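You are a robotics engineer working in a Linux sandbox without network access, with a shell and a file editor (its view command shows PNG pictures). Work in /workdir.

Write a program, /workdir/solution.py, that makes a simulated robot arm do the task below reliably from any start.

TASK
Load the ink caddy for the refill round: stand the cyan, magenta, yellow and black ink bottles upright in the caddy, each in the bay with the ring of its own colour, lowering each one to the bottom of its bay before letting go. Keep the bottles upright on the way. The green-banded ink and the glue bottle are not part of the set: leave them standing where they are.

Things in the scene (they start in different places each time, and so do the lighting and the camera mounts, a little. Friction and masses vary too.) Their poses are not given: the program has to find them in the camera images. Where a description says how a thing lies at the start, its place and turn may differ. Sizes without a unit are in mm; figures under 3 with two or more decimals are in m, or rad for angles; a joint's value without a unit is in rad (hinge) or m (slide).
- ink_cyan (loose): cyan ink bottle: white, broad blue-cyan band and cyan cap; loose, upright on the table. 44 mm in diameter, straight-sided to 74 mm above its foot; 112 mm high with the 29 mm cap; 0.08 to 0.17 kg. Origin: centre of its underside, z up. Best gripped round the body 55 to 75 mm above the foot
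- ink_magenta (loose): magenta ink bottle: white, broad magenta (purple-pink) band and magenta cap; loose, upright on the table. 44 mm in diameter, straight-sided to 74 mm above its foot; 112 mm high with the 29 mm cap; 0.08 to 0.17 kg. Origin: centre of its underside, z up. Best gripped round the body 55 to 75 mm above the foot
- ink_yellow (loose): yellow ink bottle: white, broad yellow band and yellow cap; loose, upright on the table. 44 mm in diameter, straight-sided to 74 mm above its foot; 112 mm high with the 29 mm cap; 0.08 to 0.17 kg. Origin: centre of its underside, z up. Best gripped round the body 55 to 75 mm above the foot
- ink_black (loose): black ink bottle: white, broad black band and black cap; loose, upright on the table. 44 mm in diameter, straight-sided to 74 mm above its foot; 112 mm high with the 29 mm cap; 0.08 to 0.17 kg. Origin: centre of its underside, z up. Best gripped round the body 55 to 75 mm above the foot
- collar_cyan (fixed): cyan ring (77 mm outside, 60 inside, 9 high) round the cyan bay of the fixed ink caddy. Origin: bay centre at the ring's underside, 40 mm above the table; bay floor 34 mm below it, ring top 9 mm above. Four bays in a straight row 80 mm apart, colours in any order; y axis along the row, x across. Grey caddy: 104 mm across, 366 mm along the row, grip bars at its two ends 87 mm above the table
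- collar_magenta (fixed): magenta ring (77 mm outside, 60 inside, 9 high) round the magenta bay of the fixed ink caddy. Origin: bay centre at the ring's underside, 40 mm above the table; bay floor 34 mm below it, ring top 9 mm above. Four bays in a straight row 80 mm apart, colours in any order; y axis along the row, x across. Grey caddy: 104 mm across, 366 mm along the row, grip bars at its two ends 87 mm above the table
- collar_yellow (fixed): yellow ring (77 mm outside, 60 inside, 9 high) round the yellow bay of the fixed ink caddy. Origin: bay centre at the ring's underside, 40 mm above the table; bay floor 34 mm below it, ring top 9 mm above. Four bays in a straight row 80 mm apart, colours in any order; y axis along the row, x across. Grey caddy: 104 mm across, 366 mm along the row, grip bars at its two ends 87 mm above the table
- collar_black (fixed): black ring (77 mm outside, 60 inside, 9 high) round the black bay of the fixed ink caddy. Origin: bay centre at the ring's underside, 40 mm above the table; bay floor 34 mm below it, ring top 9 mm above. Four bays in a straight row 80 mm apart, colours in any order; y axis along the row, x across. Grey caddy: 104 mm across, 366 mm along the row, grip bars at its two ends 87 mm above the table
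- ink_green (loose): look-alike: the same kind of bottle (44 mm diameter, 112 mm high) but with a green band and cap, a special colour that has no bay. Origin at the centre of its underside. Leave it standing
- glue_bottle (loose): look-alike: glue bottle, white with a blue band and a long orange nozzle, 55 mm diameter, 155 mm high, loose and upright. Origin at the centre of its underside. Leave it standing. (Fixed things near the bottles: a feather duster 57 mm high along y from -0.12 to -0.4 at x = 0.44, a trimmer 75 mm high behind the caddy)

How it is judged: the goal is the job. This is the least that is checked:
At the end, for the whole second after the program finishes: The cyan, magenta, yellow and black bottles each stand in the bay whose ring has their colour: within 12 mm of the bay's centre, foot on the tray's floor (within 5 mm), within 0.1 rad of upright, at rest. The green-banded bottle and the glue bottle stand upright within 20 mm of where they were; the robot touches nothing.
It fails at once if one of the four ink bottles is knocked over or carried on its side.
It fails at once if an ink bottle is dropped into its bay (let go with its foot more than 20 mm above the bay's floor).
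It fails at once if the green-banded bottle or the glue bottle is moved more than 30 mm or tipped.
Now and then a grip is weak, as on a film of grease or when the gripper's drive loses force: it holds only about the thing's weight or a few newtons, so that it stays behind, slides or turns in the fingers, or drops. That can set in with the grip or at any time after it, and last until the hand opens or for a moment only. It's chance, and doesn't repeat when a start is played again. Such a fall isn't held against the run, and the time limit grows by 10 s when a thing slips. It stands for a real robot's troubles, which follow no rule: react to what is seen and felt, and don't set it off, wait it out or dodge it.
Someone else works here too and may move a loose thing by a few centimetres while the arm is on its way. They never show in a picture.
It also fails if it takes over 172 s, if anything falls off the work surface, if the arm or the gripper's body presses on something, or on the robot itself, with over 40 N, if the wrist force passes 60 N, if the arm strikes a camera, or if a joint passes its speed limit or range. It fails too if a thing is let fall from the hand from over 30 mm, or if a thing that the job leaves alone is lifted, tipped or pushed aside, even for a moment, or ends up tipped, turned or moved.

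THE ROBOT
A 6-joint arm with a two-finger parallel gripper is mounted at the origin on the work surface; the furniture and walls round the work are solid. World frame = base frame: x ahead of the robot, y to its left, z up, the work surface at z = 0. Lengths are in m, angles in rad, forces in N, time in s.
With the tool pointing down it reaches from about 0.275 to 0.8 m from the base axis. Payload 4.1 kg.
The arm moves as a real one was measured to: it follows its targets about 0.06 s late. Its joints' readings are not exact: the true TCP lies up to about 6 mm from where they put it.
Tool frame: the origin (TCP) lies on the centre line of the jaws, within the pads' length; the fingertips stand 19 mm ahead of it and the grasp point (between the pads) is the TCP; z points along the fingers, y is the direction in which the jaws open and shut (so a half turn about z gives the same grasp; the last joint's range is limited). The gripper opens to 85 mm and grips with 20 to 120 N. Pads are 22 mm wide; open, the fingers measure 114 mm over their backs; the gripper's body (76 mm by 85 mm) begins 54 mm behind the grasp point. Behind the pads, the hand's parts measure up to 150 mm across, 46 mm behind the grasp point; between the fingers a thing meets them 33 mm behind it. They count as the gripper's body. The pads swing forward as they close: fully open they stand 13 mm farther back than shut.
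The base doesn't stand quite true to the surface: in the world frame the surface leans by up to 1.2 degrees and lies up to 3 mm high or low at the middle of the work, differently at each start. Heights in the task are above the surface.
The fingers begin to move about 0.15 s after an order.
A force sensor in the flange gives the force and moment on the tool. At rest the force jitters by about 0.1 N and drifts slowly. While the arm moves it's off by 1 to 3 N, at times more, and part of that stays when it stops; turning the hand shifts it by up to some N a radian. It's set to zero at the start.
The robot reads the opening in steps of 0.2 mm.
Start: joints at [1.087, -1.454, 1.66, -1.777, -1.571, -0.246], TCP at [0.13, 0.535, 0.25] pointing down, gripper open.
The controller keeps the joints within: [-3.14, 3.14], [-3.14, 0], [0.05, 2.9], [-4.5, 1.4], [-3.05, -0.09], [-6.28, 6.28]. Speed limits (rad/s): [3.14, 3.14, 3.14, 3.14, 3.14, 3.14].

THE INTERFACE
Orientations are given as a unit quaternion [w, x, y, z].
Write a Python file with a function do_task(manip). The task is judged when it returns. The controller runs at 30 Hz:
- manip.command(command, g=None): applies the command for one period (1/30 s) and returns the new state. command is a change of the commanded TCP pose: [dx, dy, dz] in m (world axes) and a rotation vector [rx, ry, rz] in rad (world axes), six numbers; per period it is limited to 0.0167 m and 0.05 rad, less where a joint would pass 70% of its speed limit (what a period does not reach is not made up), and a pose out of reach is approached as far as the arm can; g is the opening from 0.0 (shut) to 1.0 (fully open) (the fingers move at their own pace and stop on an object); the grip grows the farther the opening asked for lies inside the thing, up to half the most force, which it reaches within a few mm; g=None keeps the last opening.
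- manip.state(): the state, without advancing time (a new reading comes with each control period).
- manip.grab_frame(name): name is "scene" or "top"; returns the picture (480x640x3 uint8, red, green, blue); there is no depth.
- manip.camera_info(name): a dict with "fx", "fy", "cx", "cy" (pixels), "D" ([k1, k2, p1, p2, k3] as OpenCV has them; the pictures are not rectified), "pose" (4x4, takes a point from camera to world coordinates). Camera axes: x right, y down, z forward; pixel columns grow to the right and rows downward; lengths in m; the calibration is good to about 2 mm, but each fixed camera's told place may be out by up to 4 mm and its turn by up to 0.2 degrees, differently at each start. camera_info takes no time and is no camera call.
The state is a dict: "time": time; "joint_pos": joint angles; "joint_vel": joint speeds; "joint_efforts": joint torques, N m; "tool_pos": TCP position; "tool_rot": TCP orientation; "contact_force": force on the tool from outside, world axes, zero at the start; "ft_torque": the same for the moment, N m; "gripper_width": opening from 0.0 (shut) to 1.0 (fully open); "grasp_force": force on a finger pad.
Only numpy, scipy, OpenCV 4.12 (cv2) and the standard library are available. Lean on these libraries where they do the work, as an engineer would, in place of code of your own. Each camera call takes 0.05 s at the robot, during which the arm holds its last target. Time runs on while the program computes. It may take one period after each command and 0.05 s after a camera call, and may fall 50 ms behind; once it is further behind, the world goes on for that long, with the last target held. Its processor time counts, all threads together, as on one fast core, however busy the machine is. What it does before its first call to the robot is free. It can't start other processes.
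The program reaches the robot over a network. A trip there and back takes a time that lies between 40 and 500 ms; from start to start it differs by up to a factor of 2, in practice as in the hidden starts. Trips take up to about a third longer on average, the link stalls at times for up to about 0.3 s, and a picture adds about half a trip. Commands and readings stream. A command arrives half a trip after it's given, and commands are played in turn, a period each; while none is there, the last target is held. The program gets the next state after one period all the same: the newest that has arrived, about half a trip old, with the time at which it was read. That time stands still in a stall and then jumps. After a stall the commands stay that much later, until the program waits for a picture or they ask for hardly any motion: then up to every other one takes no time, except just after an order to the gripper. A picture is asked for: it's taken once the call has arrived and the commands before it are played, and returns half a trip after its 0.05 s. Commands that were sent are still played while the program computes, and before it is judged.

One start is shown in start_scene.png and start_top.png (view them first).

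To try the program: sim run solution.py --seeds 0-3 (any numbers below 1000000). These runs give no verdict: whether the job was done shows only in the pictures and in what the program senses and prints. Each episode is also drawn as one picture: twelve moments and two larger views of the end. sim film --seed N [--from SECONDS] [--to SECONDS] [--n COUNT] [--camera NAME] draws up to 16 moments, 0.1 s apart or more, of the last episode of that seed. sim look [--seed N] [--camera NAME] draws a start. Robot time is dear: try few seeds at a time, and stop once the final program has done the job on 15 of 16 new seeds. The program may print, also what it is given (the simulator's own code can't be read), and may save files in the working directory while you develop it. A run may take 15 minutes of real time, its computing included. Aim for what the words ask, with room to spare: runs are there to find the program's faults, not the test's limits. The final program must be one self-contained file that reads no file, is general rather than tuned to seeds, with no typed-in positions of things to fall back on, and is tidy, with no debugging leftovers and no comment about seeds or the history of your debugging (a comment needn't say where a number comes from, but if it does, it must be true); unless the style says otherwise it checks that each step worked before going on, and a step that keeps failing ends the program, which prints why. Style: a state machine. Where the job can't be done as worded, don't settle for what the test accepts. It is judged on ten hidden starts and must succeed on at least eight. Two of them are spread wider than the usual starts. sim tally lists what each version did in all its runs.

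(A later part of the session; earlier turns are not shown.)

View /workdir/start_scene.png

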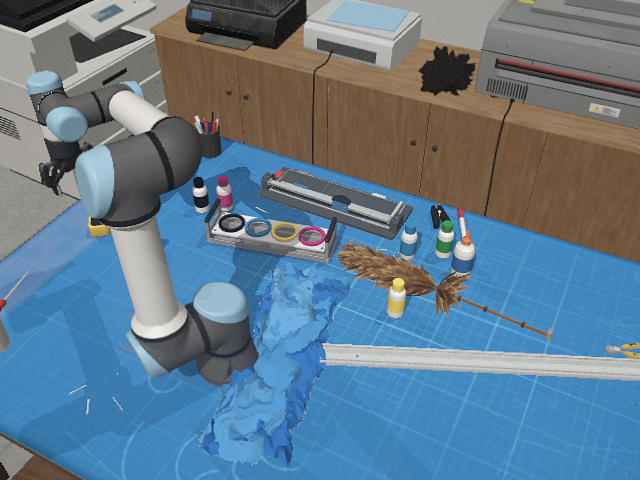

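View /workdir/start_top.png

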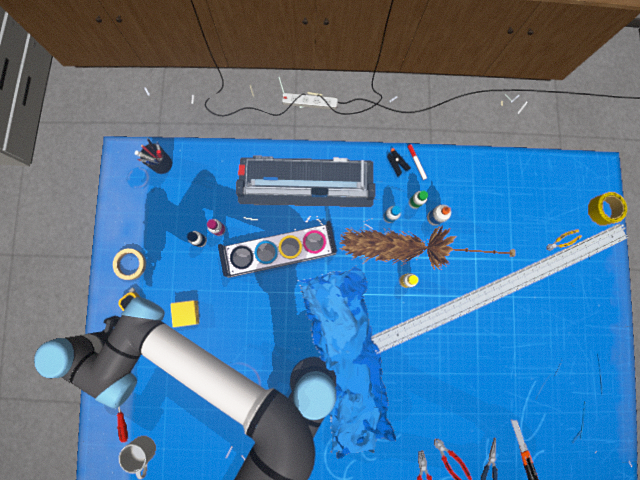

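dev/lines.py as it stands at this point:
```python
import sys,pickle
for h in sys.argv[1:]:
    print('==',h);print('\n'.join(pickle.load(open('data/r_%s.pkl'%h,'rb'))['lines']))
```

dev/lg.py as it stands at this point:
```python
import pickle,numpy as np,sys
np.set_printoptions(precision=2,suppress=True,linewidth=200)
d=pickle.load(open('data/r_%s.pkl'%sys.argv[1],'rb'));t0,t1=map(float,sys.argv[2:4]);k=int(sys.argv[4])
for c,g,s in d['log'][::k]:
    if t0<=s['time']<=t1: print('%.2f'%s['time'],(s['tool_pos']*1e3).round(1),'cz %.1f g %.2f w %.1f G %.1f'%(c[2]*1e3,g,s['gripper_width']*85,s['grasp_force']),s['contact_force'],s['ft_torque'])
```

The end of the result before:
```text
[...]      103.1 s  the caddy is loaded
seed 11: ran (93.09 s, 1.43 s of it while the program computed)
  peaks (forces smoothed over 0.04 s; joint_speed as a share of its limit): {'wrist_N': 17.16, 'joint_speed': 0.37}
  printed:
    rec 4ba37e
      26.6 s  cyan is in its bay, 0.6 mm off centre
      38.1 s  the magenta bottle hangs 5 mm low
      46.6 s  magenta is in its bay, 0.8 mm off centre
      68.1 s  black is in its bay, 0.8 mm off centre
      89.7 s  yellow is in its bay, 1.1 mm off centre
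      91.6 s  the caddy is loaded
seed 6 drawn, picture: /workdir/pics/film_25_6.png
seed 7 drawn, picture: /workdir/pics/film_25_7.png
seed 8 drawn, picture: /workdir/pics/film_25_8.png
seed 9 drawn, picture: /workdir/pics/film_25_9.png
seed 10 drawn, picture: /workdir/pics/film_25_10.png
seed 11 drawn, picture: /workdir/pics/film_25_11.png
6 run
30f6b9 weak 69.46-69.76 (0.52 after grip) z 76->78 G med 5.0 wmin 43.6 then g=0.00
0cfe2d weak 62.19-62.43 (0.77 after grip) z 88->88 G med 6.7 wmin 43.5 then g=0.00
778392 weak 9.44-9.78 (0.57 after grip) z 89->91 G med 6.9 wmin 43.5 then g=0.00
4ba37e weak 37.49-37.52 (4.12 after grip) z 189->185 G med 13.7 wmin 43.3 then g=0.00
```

```bash
cd /workdir; python3 dev/lines.py 0cfe2d 778392 | cut -c1-260 | grep -v -e INSPECT; python3 dev/lg.py 778392 9.3 20 6;  python3 dev/lines.py 30f6b9 2e1515 6de490 4ba37e 08de8a 56965f 82aab5 840b95| grep -e ALIGN -e LOWER -e RELEASE -e ==
```

```text
== 0cfe2d
   2.0 SURVEY None  
   2.0 CHOOSE magenta [ 0.509  0.436 -0.002] room 0.025 [-0.96 -0.27  0.01] 0.085 
   4.9 APPROACH magenta  cyT 0.64(0.2,0.5) cyS 0.79(-0.9,-0.4) maT 0.20(-0.9,-0.3) maS 0.86(-1.2,-0.6) yeT 0.90(-0.3,-0.2) yeS 0.96(-0.1,-0.0) blT 0.79(-0.6,0.3) blS 0.90(-0.0,-0.2) grT 0.77(-0.2,0.0) grS 0.75(-0.2,-0.0) glT 0.07(30.6,4.8) glS 0.88(0.0,0.3)
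   6.1 DESCEND magenta  maS 0.86(-1.2,-0.8)
   9.1 GRASP magenta  maS 0.71(-1.4,-0.2)
  10.7 LIFT magenta  maS 0.83(4.4,1.0) maS 0.85(4.0,0.7)
  12.7 CARRY magenta  
  13.9 ALIGN magenta  maS 0.78(1.3,0.5) sag -1.2
  23.2 LOWER magenta foot 5.2 doubt 9.0 maS 0.80(-2.3,-0.6) sag 2.0
  25.3 RELEASE magenta jaw -3.4 maS 0.71(1.8,0.9)
  25.3 CHOOSE cyan [ 0.576 -0.244 -0.   ] room 0.025 [-0.72  0.7   0.01] 0.085 
  28.4 APPROACH cyan  cyT 0.15(-67.6,71.7) cyS 0.81(-0.9,-0.4) maT 0.65(0.4,0.9) maS 0.74(0.2,0.1) yeT 0.15(-0.3,-13.4) yeS 0.96(-0.1,-0.0) blT 0.20(6.1,61.8) blS 0.90(-0.0,-0.2) grT 0.74(-0.1,0.1) grS 0.76(-0.2,-0.1) glT 0.77(-0.4,-0.1) glS 0.09(-72.9,-138.3)
  29.7 DESCEND cyan  cyS 0.76(-19.7,-11.3)
  33.1 APPROACH cyan  cyT 0.16(-59.2,13.0) cyS 0.78(0.1,0.0) maT 0.66(0.3,0.9) maS 0.74(0.2,0.1) yeT 0.01(76.8,13.5) yeS 0.96(-0.2,-0.0) blT 0.51(-0.7,0.5) blS 0.90(-0.0,-0.2) grT 0.66(-0.2,-0.2) grS 0.58(0.1,-0.2) glT 0.78(-0.4,-0.1) glS 0.09(-72.2,-138.1)
  34.4 DESCEND cyan  cyS 0.77(0.0,0.2)
  37.5 GRASP cyan  cyS 0.65(0.2,-0.0)
  39.1 LIFT cyan  cyS 0.74(-0.8,-0.4) cyS 0.73(-1.4,-0.6)
  42.3 CARRY cyan  
  43.5 ALIGN cyan  cyS 0.77(5.3,3.0) sag -2.1
  51.1 LOWER cyan foot 3.0 doubt 5.0 cyS 0.73(-1.0,-0.5) sag 0.9
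  53.1 RELEASE cyan jaw -5.3 cyS 0.64(-0.6,-0.2)
  53.1 CHOOSE yellow [ 0.324 -0.367  0.003] room 0.025 [-0.76 -0.66  0.01] 0.085 
  57.0 APPROACH yellow  cyT 0.60(0.6,0.5) cyS 0.24(97.8,-28.6) maT 0.66(0.3,0.9) maS 0.69(0.4,0.2) yeT 0.31(-0.2,0.1) yeS 0.96(-0.1,-0.1) blT 0.78(-0.5,-0.1) blS 0.90(-0.1,-0.2) grT 0.75(-0.3,-0.0) grS 0.11(10.0,6.8) glT 0.76(-0.4,-0.1) glS 0.21(-73.6,-139.0)
  58.5 DESCEND yellow  yeS 0.95(0.1,-0.1)
  61.6 GRASP yellow  yeS 0.78(0.3,-0.0)
  63.2 LIFT yellow  yeS 0.92(1.1,0.3) yeS 0.93(0.7,0.4)
  66.6 CARRY yellow  
  68.0 ALIGN yellow  yeS 0.86(8.6,3.3) sag -3.2
  75.8 LOWER yellow foot 3.0 doubt 5.0 yeS 0.80(-0.8,-0.2) sag 0.7
  77.8 RELEASE yellow jaw -5.1 yeS 0.69(-3.6,-2.4)
  77.8 CHOOSE black [ 0.546 -0.434  0.   ] room 0.025 [-0.76 -0.66  0.01] 0.085 
  81.6 APPROACH black  cyT 0.60(0.7,0.5) cyS 0.54(0.2,-0.0) maT 0.66(0.3,0.9) maS 0.52(0.2,0.4) yeT 0.58(0.1,2.6) yeS 0.00(58.7,131.6) blT 0.48(-0.3,0.1) blS 0.90(-0.0,-0.2) grT 0.77(-0.2,-0.0) grS 0.95(0.5,-0.2) glT 0.77(-0.4,-0.1) glS 0.83(-0.0,0.2)
  82.9 DESCEND black  blS 0.90(-0.1,-0.1)
  85.9 GRASP black  blS 0.77(0.0,-0.4)
  87.5 LIFT black  blS 0.80(0.8,-0.5) blS 0.85(0.5,-0.5)
  90.3 CARRY black  
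  91.5 ALIGN black  blS 0.72(6.7,4.5) sag -2.2
  98.8 LOWER black foot 3.8 doubt 5.0 blS 0.68(0.9,-0.5) sag -0.7
 100.8 RELEASE black jaw -4.4 blS 0.67(-2.8,-2.3)
 100.8 CHOOSE black [0.472 0.054 0.006] room 0.025 [-0.96 -0.27  0.01] 0.085 
== 778392
   1.9 SURVEY None  
   1.9 CHOOSE black [0.583 0.389 0.004] room 0.025 [ 1.    0.05 -0.01] 0.085 
   4.8 APPROACH black  cyT 0.77(0.3,0.4) cyS 0.83(-0.8,-0.1) maT 0.92(0.0,0.3) maS 0.93(-0.4,0.1) yeT 0.92(-0.4,0.2) yeS 0.90(0.2,0.1) blT 0.19(96.7,81.7) blS 0.88(-0.1,0.4) grT 0.00(96.0,79.2) grS 0.90(0.1,0.4) glT 0.75(-0.8,0.1) glS 0.74(0.3,0.4)
   6.1 DESCEND black  blS 0.90(-0.1,0.3)
   9.1 GRASP black  blS 0.80(0.1,0.4)
  13.3 LIFT black  blS 0.76(5.3,1.0) blS 0.77(1.7,-1.8)
  15.4 GRASP black  blS 0.70(5.5,0.6)
  19.5 LIFT black  blS 0.76(5.5,1.5) blS 0.78(1.6,-1.7)
  21.4 GRASP black  blS 0.70(-0.7,0.4)
  22.8 LIFT black  blS 0.73(4.6,0.6) blS 0.75(4.1,0.2)
  25.0 CARRY black  
  26.0 ALIGN black  blS 0.72(2.4,0.7) sag -2.2
  34.1 LOWER black foot 6.9 doubt 9.0 blS 0.67(-0.1,0.3) sag 0.1
  36.0 RELEASE black jaw 1.8 blS 0.72(-0.7,-0.3)
  36.0 CHOOSE cyan [ 0.598 -0.273 -0.004] room 0.025 [ 1.    0.05 -0.01] 0.085 
  38.8 APPROACH cyan  cyT 0.13(0.9,-10.1) cyS 0.85(-0.7,-0.1) maT 0.07(-16.5,30.8) maS 0.93(-0.4,0.1) yeT 0.00(88.2,75.6) yeS 0.90(0.2,0.2) blT 0.50(1.5,0.5) blS 0.71(0.1,0.2) grT 0.89(-0.2,0.2) grS 0.00(86.1,149.2) glT 0.46(-0.7,0.0) glS 0.73(0.4,0.5)
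  39.9 DESCEND cyan  cyS 0.80(-0.6,-0.1)
  42.8 GRASP cyan  cyS 0.52(-0.5,-0.1)
  44.1 LIFT cyan  cyS 0.78(-1.4,-0.2) cyS 0.79(-2.1,-0.3)
  47.0 CARRY cyan  
  48.1 ALIGN cyan  cyS 0.74(2.4,1.7) sag -0.7
  54.6 LOWER cyan foot 4.5 doubt 5.0 cyS 0.71(-0.1,-0.1) sag 0.1
  56.5 RELEASE cyan jaw 2.2 cyS 0.66(-0.3,-0.6)
  56.5 CHOOSE yellow [ 0.623 -0.347 -0.005] room 0.025 [ 0.67  0.74 -0.  ] 0.085 
  59.7 APPROACH yellow  cyT 0.62(1.1,0.7) cyS 0.44(0.2,-0.0) maT 0.02(48.6,79.5) maS 0.94(-0.4,0.1) yeT 0.36(-0.9,0.8) yeS 0.89(0.1,0.1) blT 0.49(1.5,0.6) blS 0.70(0.0,0.2) grT 0.89(-0.2,0.1) grS 0.14(-1.7,-0.3) glT 0.76(-0.9,0.0) glS 0.73(0.3,0.5)
  60.9 DESCEND yellow  yeS 0.89(0.2,0.2)
  63.8 GRASP yellow  yeS 0.91(0.3,0.4)
  65.1 LIFT yellow  yeS 0.94(-0.6,-1.1) yeS 0.93(-1.4,-1.5)
  68.7 CARRY yellow  
  69.7 ALIGN yellow  yeS 0.78(6.8,4.1) sag -4.3
  76.6 LOWER yellow foot 3.5 doubt 5.0 yeS 0.79(-0.5,-0.0) sag 0.5
  78.5 RELEASE yellow jaw 3.7 yeS 0.66(-3.2,-2.3)
  78.5 CHOOSE magenta [ 0.441 -0.489 -0.004] room 0.025 [ 1.    0.05 -0.01] 0.085 
  82.6 APPROACH magenta  cyT 0.63(1.1,0.6) cyS 0.19(7.8,-5.8) maT 0.76(-0.1,0.4) maS 0.93(-0.5,0.0) yeT 0.58(1.2,1.5) yeS 0.21(95.5,57.2) blT 0.47(1.5,0.6) blS 0.70(0.0,0.2) grT 0.89(-0.2,0.2) grS 0.42(-1.1,0.2) glT 0.76(-0.8,0.1) glS 0.74(0.3,0.4)
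  83.7 DESCEND magenta  maS 0.80(-0.5,0.1)
  86.6 GRASP magenta  maS 0.47(-1.2,0.2)
  87.9 LIFT magenta  maS 0.87(-2.6,-0.1) maS 0.89(-3.4,-0.2)
  90.7 CARRY magenta  
  91.7 ALIGN magenta  maS 0.80(2.1,0.9) sag 1.5
  99.3 LOWER magenta foot 3.9 doubt 6.5 maS 0.78(-0.3,0.1) sag 0.2
 101.2 RELEASE magenta jaw 1.2 maS 0.73(-0.8,-0.7)
 101.2 CHOOSE magenta [0.45  0.006 0.007] room 0.025 [ 1.    0.05 -0.01] 0.085 
9.44 [584.4 387.9  89. ] cz 89.0 g 0.00 w 43.5 G 6.9 [-0.08 -0.69  0.94] [ 0.03 -0.09 -0.03]
9.65 [584.4 387.9  89. ] cz 96.4 g 0.00 w 43.5 G 6.9 [ 0.05 -0.4   0.2 ] [ 0.04 -0.12 -0.04]
9.86 [584.4 387.8  93.5] cz 100.8 g 0.00 w 42.0 G 62.6 [-0.77 -0.45 -1.82] [ 0.   -0.04 -0.02]
10.04 [584.5 387.7 100.3] cz 100.8 g 0.00 w 42.0 G 62.6 [-0.66 -0.34 -1.65] [ 0.01 -0.04 -0.01]
10.61 [584.4 387.7 100.7] cz 100.4 g 0.00 w 42.0 G 62.6 [-0.46 -0.46 -1.63] [-0.   -0.02 -0.  ]
10.81 [584.5 387.7 100.6] cz 99.5 g 0.00 w 42.0 G 62.6 [-0.1  -0.5  -1.34] [ 0.01 -0.02 -0.02]
11.00 [584.4 387.7  99.6] cz 98.7 g 0.00 w 42.0 G 62.6 [-0.58 -0.13 -1.54] [-0.03 -0.02 -0.02]
11.21 [584.4 387.7  98.9] cz 98.0 g 0.00 w 42.0 G 62.6 [-0.38 -0.33 -1.66] [-0.   -0.01 -0.05]
11.41 [584.4 387.7  98. ] cz 97.0 g 0.00 w 42.0 G 62.6 [-0.5  -0.51 -1.51] [-0.02 -0.02 -0.03]
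11.60 [584.4 387.8  97.1] cz 96.2 g 0.00 w 42.0 G 62.6 [-0.17 -0.56 -1.39] [-0.01 -0.01 -0.03]
11.81 [584.3 387.8  96.2] cz 95.4 g 0.00 w 42.0 G 62.6 [-0.33 -0.61 -1.44] [ 0.   -0.03 -0.03]
12.01 [584.3 387.8  95.5] cz 94.5 g 0.00 w 42.0 G 62.6 [ 0.01 -0.31 -1.31] [-0.01 -0.02 -0.02]
12.21 [584.3 387.8  94.5] cz 93.8 g 0.00 w 42.0 G 62.6 [-0.29 -0.84 -1.29] [-0.02 -0.04 -0.02]
12.41 [584.3 387.8  93.8] cz 92.8 g 0.00 w 42.0 G 62.6 [-0.08 -0.96 -1.06] [-0.   -0.02 -0.03]
12.61 [584.3 387.8  92.9] cz 91.9 g 0.00 w 42.0 G 62.6 [-0.02 -0.49 -1.39] [-0.03 -0.04 -0.04]
12.79 [584.3 387.8  92.1] cz 91.2 g 0.75 w 42.0 G 62.6 [ 0.07 -0.55 -1.28] [-0.   -0.02 -0.02]
12.96 [584.4 387.9  91.7] cz 91.2 g 0.75 w 42.0 G 63.5 [-1.85 -1.45  5.53] [-0.23  0.74  0.02]
13.20 [584.4 387.9  91.3] cz 91.2 g 0.75 w 51.6 G 0.0 [-0.31 -0.77  0.51] [-0.04 -0.05 -0.03]
13.41 [584.4 387.9  91.3] cz 89.8 g 0.75 w 63.9 G 0.0 [-0.01 -0.76  0.55] [-0.02 -0.04 -0.02]
13.61 [584.4 387.8  91.2] cz 88.8 g 0.75 w 63.9 G 0.0 [-0.17 -0.64  0.34] [-0.01 -0.04 -0.03]
13.81 [584.4 387.9  89.4] cz 88.8 g 0.75 w 63.9 G 0.0 [-0.25 -0.94  0.07] [-0.01 -0.04 -0.03]
14.34 [584.4 387.9  88.9] cz 88.8 g 0.70 w 63.9 G 0.0 [ 0.11 -0.89  0.53] [-0.01 -0.05 -0.02]
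14.56 [584.4 387.9  88.9] cz 88.8 g 0.61 w 63.9 G 0.0 [-0.02 -0.58  0.45] [-0.   -0.06 -0.03]
14.76 [584.4 387.9  88.8] cz 88.8 g 0.53 w 56.9 G 0.0 [ 0.02 -0.85  0.23] [-0.01 -0.02 -0.03]
14.95 [584.4 387.9  88.8] cz 88.8 g 0.00 w 50.8 G 0.0 [-0.12 -0.7   0.31] [-0.01 -0.03 -0.01]
15.15 [584.4 387.9  88.9] cz 88.8 g 0.00 w 43.6 G 2.4 [ 0.99 -0.48  0.91] [ 0.01 -0.21 -0.03]
15.36 [584.5 387.9  89.2] cz 88.8 g 0.00 w 42.2 G 60.2 [-0.61 -1.18  3.6 ] [-0.12  0.24 -0.01]
15.91 [584.5 387.9  89.2] cz 94.8 g 0.00 w 42.2 G 60.2 [-0.44 -1.27  3.55] [-0.11  0.24  0.  ]
16.11 [584.3 387.7  92.3] cz 100.8 g 0.00 w 42.2 G 60.9 [ 0.19 -1.17 -2.11] [-0.02 -0.02 -0.01]
16.30 [584.5 387.8  99.8] cz 100.8 g 0.00 w 42.2 G 60.9 [ 0.06 -0.47 -1.84] [ 0.01 -0.01 -0.04]
16.86 [584.4 387.7 100.7] cz 100.6 g 0.00 w 42.0 G 62.6 [ 0.   -0.49 -1.84] [-0.02 -0.04 -0.03]
17.07 [584.4 387.7 100.6] cz 99.6 g 0.00 w 42.0 G 62.6 [ 0.01 -0.56 -1.79] [-0.   -0.01 -0.02]
17.27 [584.4 387.7  99.6] cz 98.9 g 0.00 w 42.0 G 62.6 [-0.34 -0.32 -1.56] [ 0.   -0.02 -0.02]
17.45 [584.4 387.7  99. ] cz 97.9 g 0.00 w 42.0 G 62.6 [ 0.08 -0.87 -1.76] [ 0.   -0.02 -0.02]
17.67 [584.4 387.7  98. ] cz 97.1 g 0.00 w 42.0 G 62.6 [-0.33 -0.71 -1.72] [-0.02 -0.01 -0.03]
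17.87 [584.4 387.7  97.1] cz 96.2 g 0.00 w 42.0 G 62.6 [-0.19 -0.44 -1.77] [-0.    0.   -0.02]
18.07 [584.4 387.8  96.3] cz 95.3 g 0.00 w 42.0 G 62.6 [-0.4  -0.64 -1.38] [ 0.   -0.01 -0.03]
18.27 [584.3 387.7  95.3] cz 94.4 g 0.00 w 42.0 G 62.6 [-0.14 -0.67 -1.55] [ 0.01 -0.02 -0.04]
18.45 [584.4 387.8  94.6] cz 93.6 g 0.00 w 42.0 G 62.6 [-0.49 -0.64 -1.22] [-0.03 -0.01 -0.02]
18.67 [584.3 387.8  93.7] cz 92.7 g 0.00 w 42.0 G 62.6 [-0.51 -0.75 -1.61] [-0.02 -0.02 -0.03]
18.86 [584.3 387.8  92.8] cz 91.9 g 0.00 w 42.0 G 62.6 [-0.41 -0.57 -1.82] [-0.02 -0.03 -0.03]
19.06 [584.3 387.8  92.1] cz 91.5 g 0.75 w 42.0 G 62.6 [-0.54 -0.42 -1.28] [-0.02 -0.03 -0.03]
19.26 [584.4 387.9  91.8] cz 91.5 g 0.75 w 42.0 G 63.5 [-1.87 -1.69  4.44] [-0.24  0.55  0.01]
19.47 [584.4 387.8  91.5] cz 91.5 g 0.75 w 60.0 G 0.0 [-0.48 -0.94  0.22] [-0.   -0.02 -0.04]
19.66 [584.4 387.8  91.5] cz 89.3 g 0.75 w 63.9 G 0.0 [-0.34 -0.95  0.03] [ 0.01 -0.04 -0.02]
19.85 [586.1 388.1  90.8] cz 88.8 g 0.75 w 63.9 G 0.0 [-0.6  -0.79  0.89] [ 0.01  0.   -0.04]
== 30f6b9
  12.4 ALIGN yellow  yeS 0.90(4.3,2.1) sag -3.8
  19.9 LOWER yellow foot 4.5 doubt 9.0 yeS 0.83(-0.6,-0.5) sag 0.6
  21.7 RELEASE yellow jaw 1.9 yeS 0.73(-2.4,-1.6)
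  33.2 ALIGN cyan  cyS 0.59(1.9,2.0) sag -0.1
  39.4 LOWER cyan foot 3.4 doubt 5.0 cyS 0.65(-0.6,-0.3) sag 0.5
  41.2 RELEASE cyan jaw 1.9 cyS 0.66(-0.0,-0.7)
  53.4 ALIGN magenta  maS 0.80(3.6,3.0) sag -1.6
  59.7 LOWER magenta foot 2.9 doubt 5.0 maS 0.81(-0.4,0.3) sag 0.3
  61.6 RELEASE magenta jaw 1.8 maS 0.73(-1.8,-1.3)
  74.8 ALIGN black  blS 0.67(1.5,1.1) sag 0.2
  80.2 LOWER black foot 7.0 doubt 5.2 blS 0.69(0.1,-0.3) sag -0.1
  82.0 RELEASE black jaw 1.6 blS 0.72(-0.1,-0.3)
== 2e1515
  12.1 ALIGN cyan  cyS 0.57(1.4,-0.3) sag -1.2
  19.6 LOWER cyan foot 5.6 doubt 9.0 cyS 0.50(0.1,0.1) sag -0.1
  21.4 RELEASE cyan jaw -2.7 cyS 0.57(1.3,-0.0)
  32.3 ALIGN black  blS 0.71(3.4,1.9) sag -0.8
  37.4 LOWER black foot 6.6 doubt 5.0 blS 0.63(0.4,0.6) sag -0.4
  39.1 RELEASE black jaw -2.9 blS 0.69(-0.7,-0.2)
  51.3 ALIGN yellow  yeS 0.88(3.9,-0.3) sag -0.9
  56.4 LOWER yellow foot 6.6 doubt 5.0 yeS 0.77(-0.3,-0.1) sag 0.3
  58.1 RELEASE yellow jaw -3.9 yeS 0.72(0.2,-0.5)
  71.5 ALIGN magenta  maS 0.82(1.5,0.3) sag 2.2
  77.5 LOWER magenta foot 7.1 doubt 7.2 maS 0.76(0.2,0.3) sag -0.2
  79.2 RELEASE magenta jaw -3.5 maS 0.67(2.0,0.7)
== 6de490
  13.2 ALIGN black  blS 0.75(4.3,-3.1) sag -2.8
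  21.1 LOWER black foot 5.5 doubt 9.0 blS 0.77(-1.1,-0.5) sag 1.0
  23.0 RELEASE black jaw 2.2 blS 0.73(-0.9,-0.9)
  33.4 ALIGN yellow  yeS 0.80(2.0,1.6) sag -0.2
  39.1 LOWER yellow foot 6.8 doubt 5.0 yeS 0.76(0.2,0.4) sag -0.3
  41.0 RELEASE yellow jaw 2.5 yeS 0.71(0.1,-0.2)
  54.9 ALIGN magenta  maS 0.73(-1.2,-2.0) sag 3.5
  62.7 LOWER magenta foot 6.2 doubt 8.5 maS 0.80(-0.3,-0.0) sag 0.2
  64.5 RELEASE magenta jaw -0.1 maS 0.72(1.6,-0.1)
  79.8 ALIGN cyan  cyS 0.61(-0.6,-2.0) sag 0.9
  85.9 LOWER cyan foot 6.4 doubt 5.9 cyS 0.62(-0.9,-0.3) sag 0.8
  87.8 RELEASE cyan jaw 1.5 cyS 0.55(2.3,1.5)
== 4ba37e
  12.8 ALIGN cyan  cyS 0.80(-7.2,1.6) sag 6.8
  24.7 LOWER cyan foot 5.3 doubt 15.8 cyS 0.80(0.3,0.3) sag -0.3
  26.6 RELEASE cyan jaw -6.7 cyS 0.70(0.5,0.3)
  38.1 ALIGN magenta  maS 0.83(-11.9,-7.0) sag 5.1
  44.6 LOWER magenta foot 4.6 doubt 5.0 maS 0.85(-0.1,-0.2) sag 0.1
  46.6 RELEASE magenta jaw -7.1 maS 0.77(-0.5,-0.7)
  60.2 ALIGN black  blS 0.78(-5.7,3.6) sag -1.4
  66.2 LOWER black foot 7.4 doubt 5.0 blS 0.73(-0.3,0.5) sag 0.3
  68.1 RELEASE black jaw -5.9 blS 0.70(-0.2,0.8)
  81.4 ALIGN yellow  yeS 0.83(-5.7,-0.6) sag -0.2
  87.7 LOWER yellow foot 5.7 doubt 5.0 yeS 0.85(-0.7,0.0) sag 0.7
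  89.7 RELEASE yellow jaw -6.6 yeS 0.79(-0.9,-0.6)
== 08de8a
  12.9 ALIGN black  blS 0.67(3.5,-0.0) sag -3.2
  20.5 LOWER black foot 6.3 doubt 9.0 blS 0.72(-1.1,-0.5) sag 1.1
  22.3 RELEASE black jaw -2.4 blS 0.69(-1.1,-1.0)
  35.3 ALIGN magenta  maS 0.81(2.2,1.0) sag 0.1
  41.5 LOWER magenta foot 5.9 doubt 5.1 maS 0.84(-0.8,-0.5) sag 0.7
  43.2 RELEASE magenta jaw -3.0 maS 0.76(0.8,-0.4)
  54.0 ALIGN cyan  cyS 0.78(0.1,-0.1) sag 2.6
  60.8 LOWER cyan foot 6.5 doubt 7.6 cyS 0.81(0.1,0.0) sag -0.1
  62.6 RELEASE cyan jaw -2.3 cyS 0.71(2.2,0.2)
  75.0 ALIGN yellow  yeS 0.89(5.3,3.2) sag -2.8
  80.8 LOWER yellow foot 6.0 doubt 5.0 yeS 0.86(-1.4,-0.7) sag 1.4
  82.6 RELEASE yellow jaw -5.0 yeS 0.76(-0.4,-0.9)
== 56965f
  13.7 ALIGN yellow  yeS 0.83(0.8,1.6) sag -0.9
  22.4 LOWER yellow foot 5.8 doubt 9.0 yeS 0.85(-0.3,-0.2) sag 0.3
  24.4 RELEASE yellow jaw -0.0 yeS 0.77(-0.9,-0.9)
  37.4 ALIGN black  blS 0.71(-1.0,0.5) sag 0.7
  44.0 LOWER black foot 7.4 doubt 5.7 blS 0.72(-0.5,-0.1) sag 0.4
  46.0 RELEASE black jaw -0.6 blS 0.70(0.3,-0.5)
  61.1 ALIGN cyan  cyS 0.74(-4.3,-2.6) sag 3.5
  69.1 LOWER cyan foot 7.7 doubt 8.5 cyS 0.81(0.3,0.3) sag -0.3
  71.1 RELEASE cyan jaw -1.7 cyS 0.64(2.8,1.3)
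  84.6 ALIGN magenta  maS 0.77(-5.3,-2.1) sag 3.4
  92.7 LOWER magenta foot 7.4 doubt 8.4 maS 0.84(0.6,0.1) sag -0.5
  94.8 RELEASE magenta jaw -2.8 maS 0.73(2.8,0.3)
== 82aab5
  12.4 ALIGN yellow  yeS 0.82(0.1,2.5) sag -0.2
  19.8 LOWER yellow foot 4.8 doubt 9.0 yeS 0.78(-0.2,0.1) sag 0.2
  21.6 RELEASE yellow jaw -2.0 yeS 0.69(-2.2,-2.2)
  41.1 ALIGN magenta  maS 0.82(-4.7,0.7) sag 2.5
  47.7 LOWER magenta foot 5.6 doubt 7.5 maS 0.78(-0.6,-0.1) sag 0.6
  49.5 RELEASE magenta jaw -4.6 maS 0.76(0.1,-0.1)
  61.4 ALIGN cyan  cyS 0.56(-3.9,0.7) sag -0.7
  66.9 LOWER cyan foot 5.7 doubt 5.0 cyS 0.58(-1.1,-0.3) sag 1.1
  68.7 RELEASE cyan jaw -3.6 cyS 0.54(0.3,0.1)
  82.4 ALIGN black  blS 0.77(-1.6,0.1) sag -1.9
  87.8 LOWER black foot 7.1 doubt 5.0 blS 0.72(-0.3,0.0) sag 0.3
  89.6 RELEASE black jaw -1.7 blS 0.70(-0.2,0.1)
== 840b95
  13.7 ALIGN cyan  cyS 0.76(0.2,1.2) sag -0.3
  23.2 LOWER cyan foot 4.6 doubt 9.0 cyS 0.75(-0.3,-0.2) sag 0.3
  25.3 RELEASE cyan jaw -0.5 cyS 0.68(0.3,-0.7)
  37.2 ALIGN black  blS 0.78(1.8,0.8) sag -1.2
  44.5 LOWER black foot 5.6 doubt 5.0 blS 0.72(-0.3,0.1) sag 0.3
  46.6 RELEASE black jaw -0.5 blS 0.70(-1.2,-1.7)
  61.0 ALIGN magenta  maS 0.78(-4.4,1.6) sag 4.2
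  70.0 LOWER magenta foot 7.6 doubt 9.2 maS 0.81(-1.3,-0.4) sag 1.2
  72.0 RELEASE magenta jaw 2.1 maS 0.70(2.1,0.8)
  85.7 ALIGN yellow  yeS 0.80(-3.2,1.5) sag 0.9
  92.5 LOWER yellow foot 8.6 doubt 5.9 yeS 0.81(0.1,-0.4) sag -0.1
  94.6 RELEASE yellow jaw 1.6 yeS 0.70(1.5,-0.1)
```

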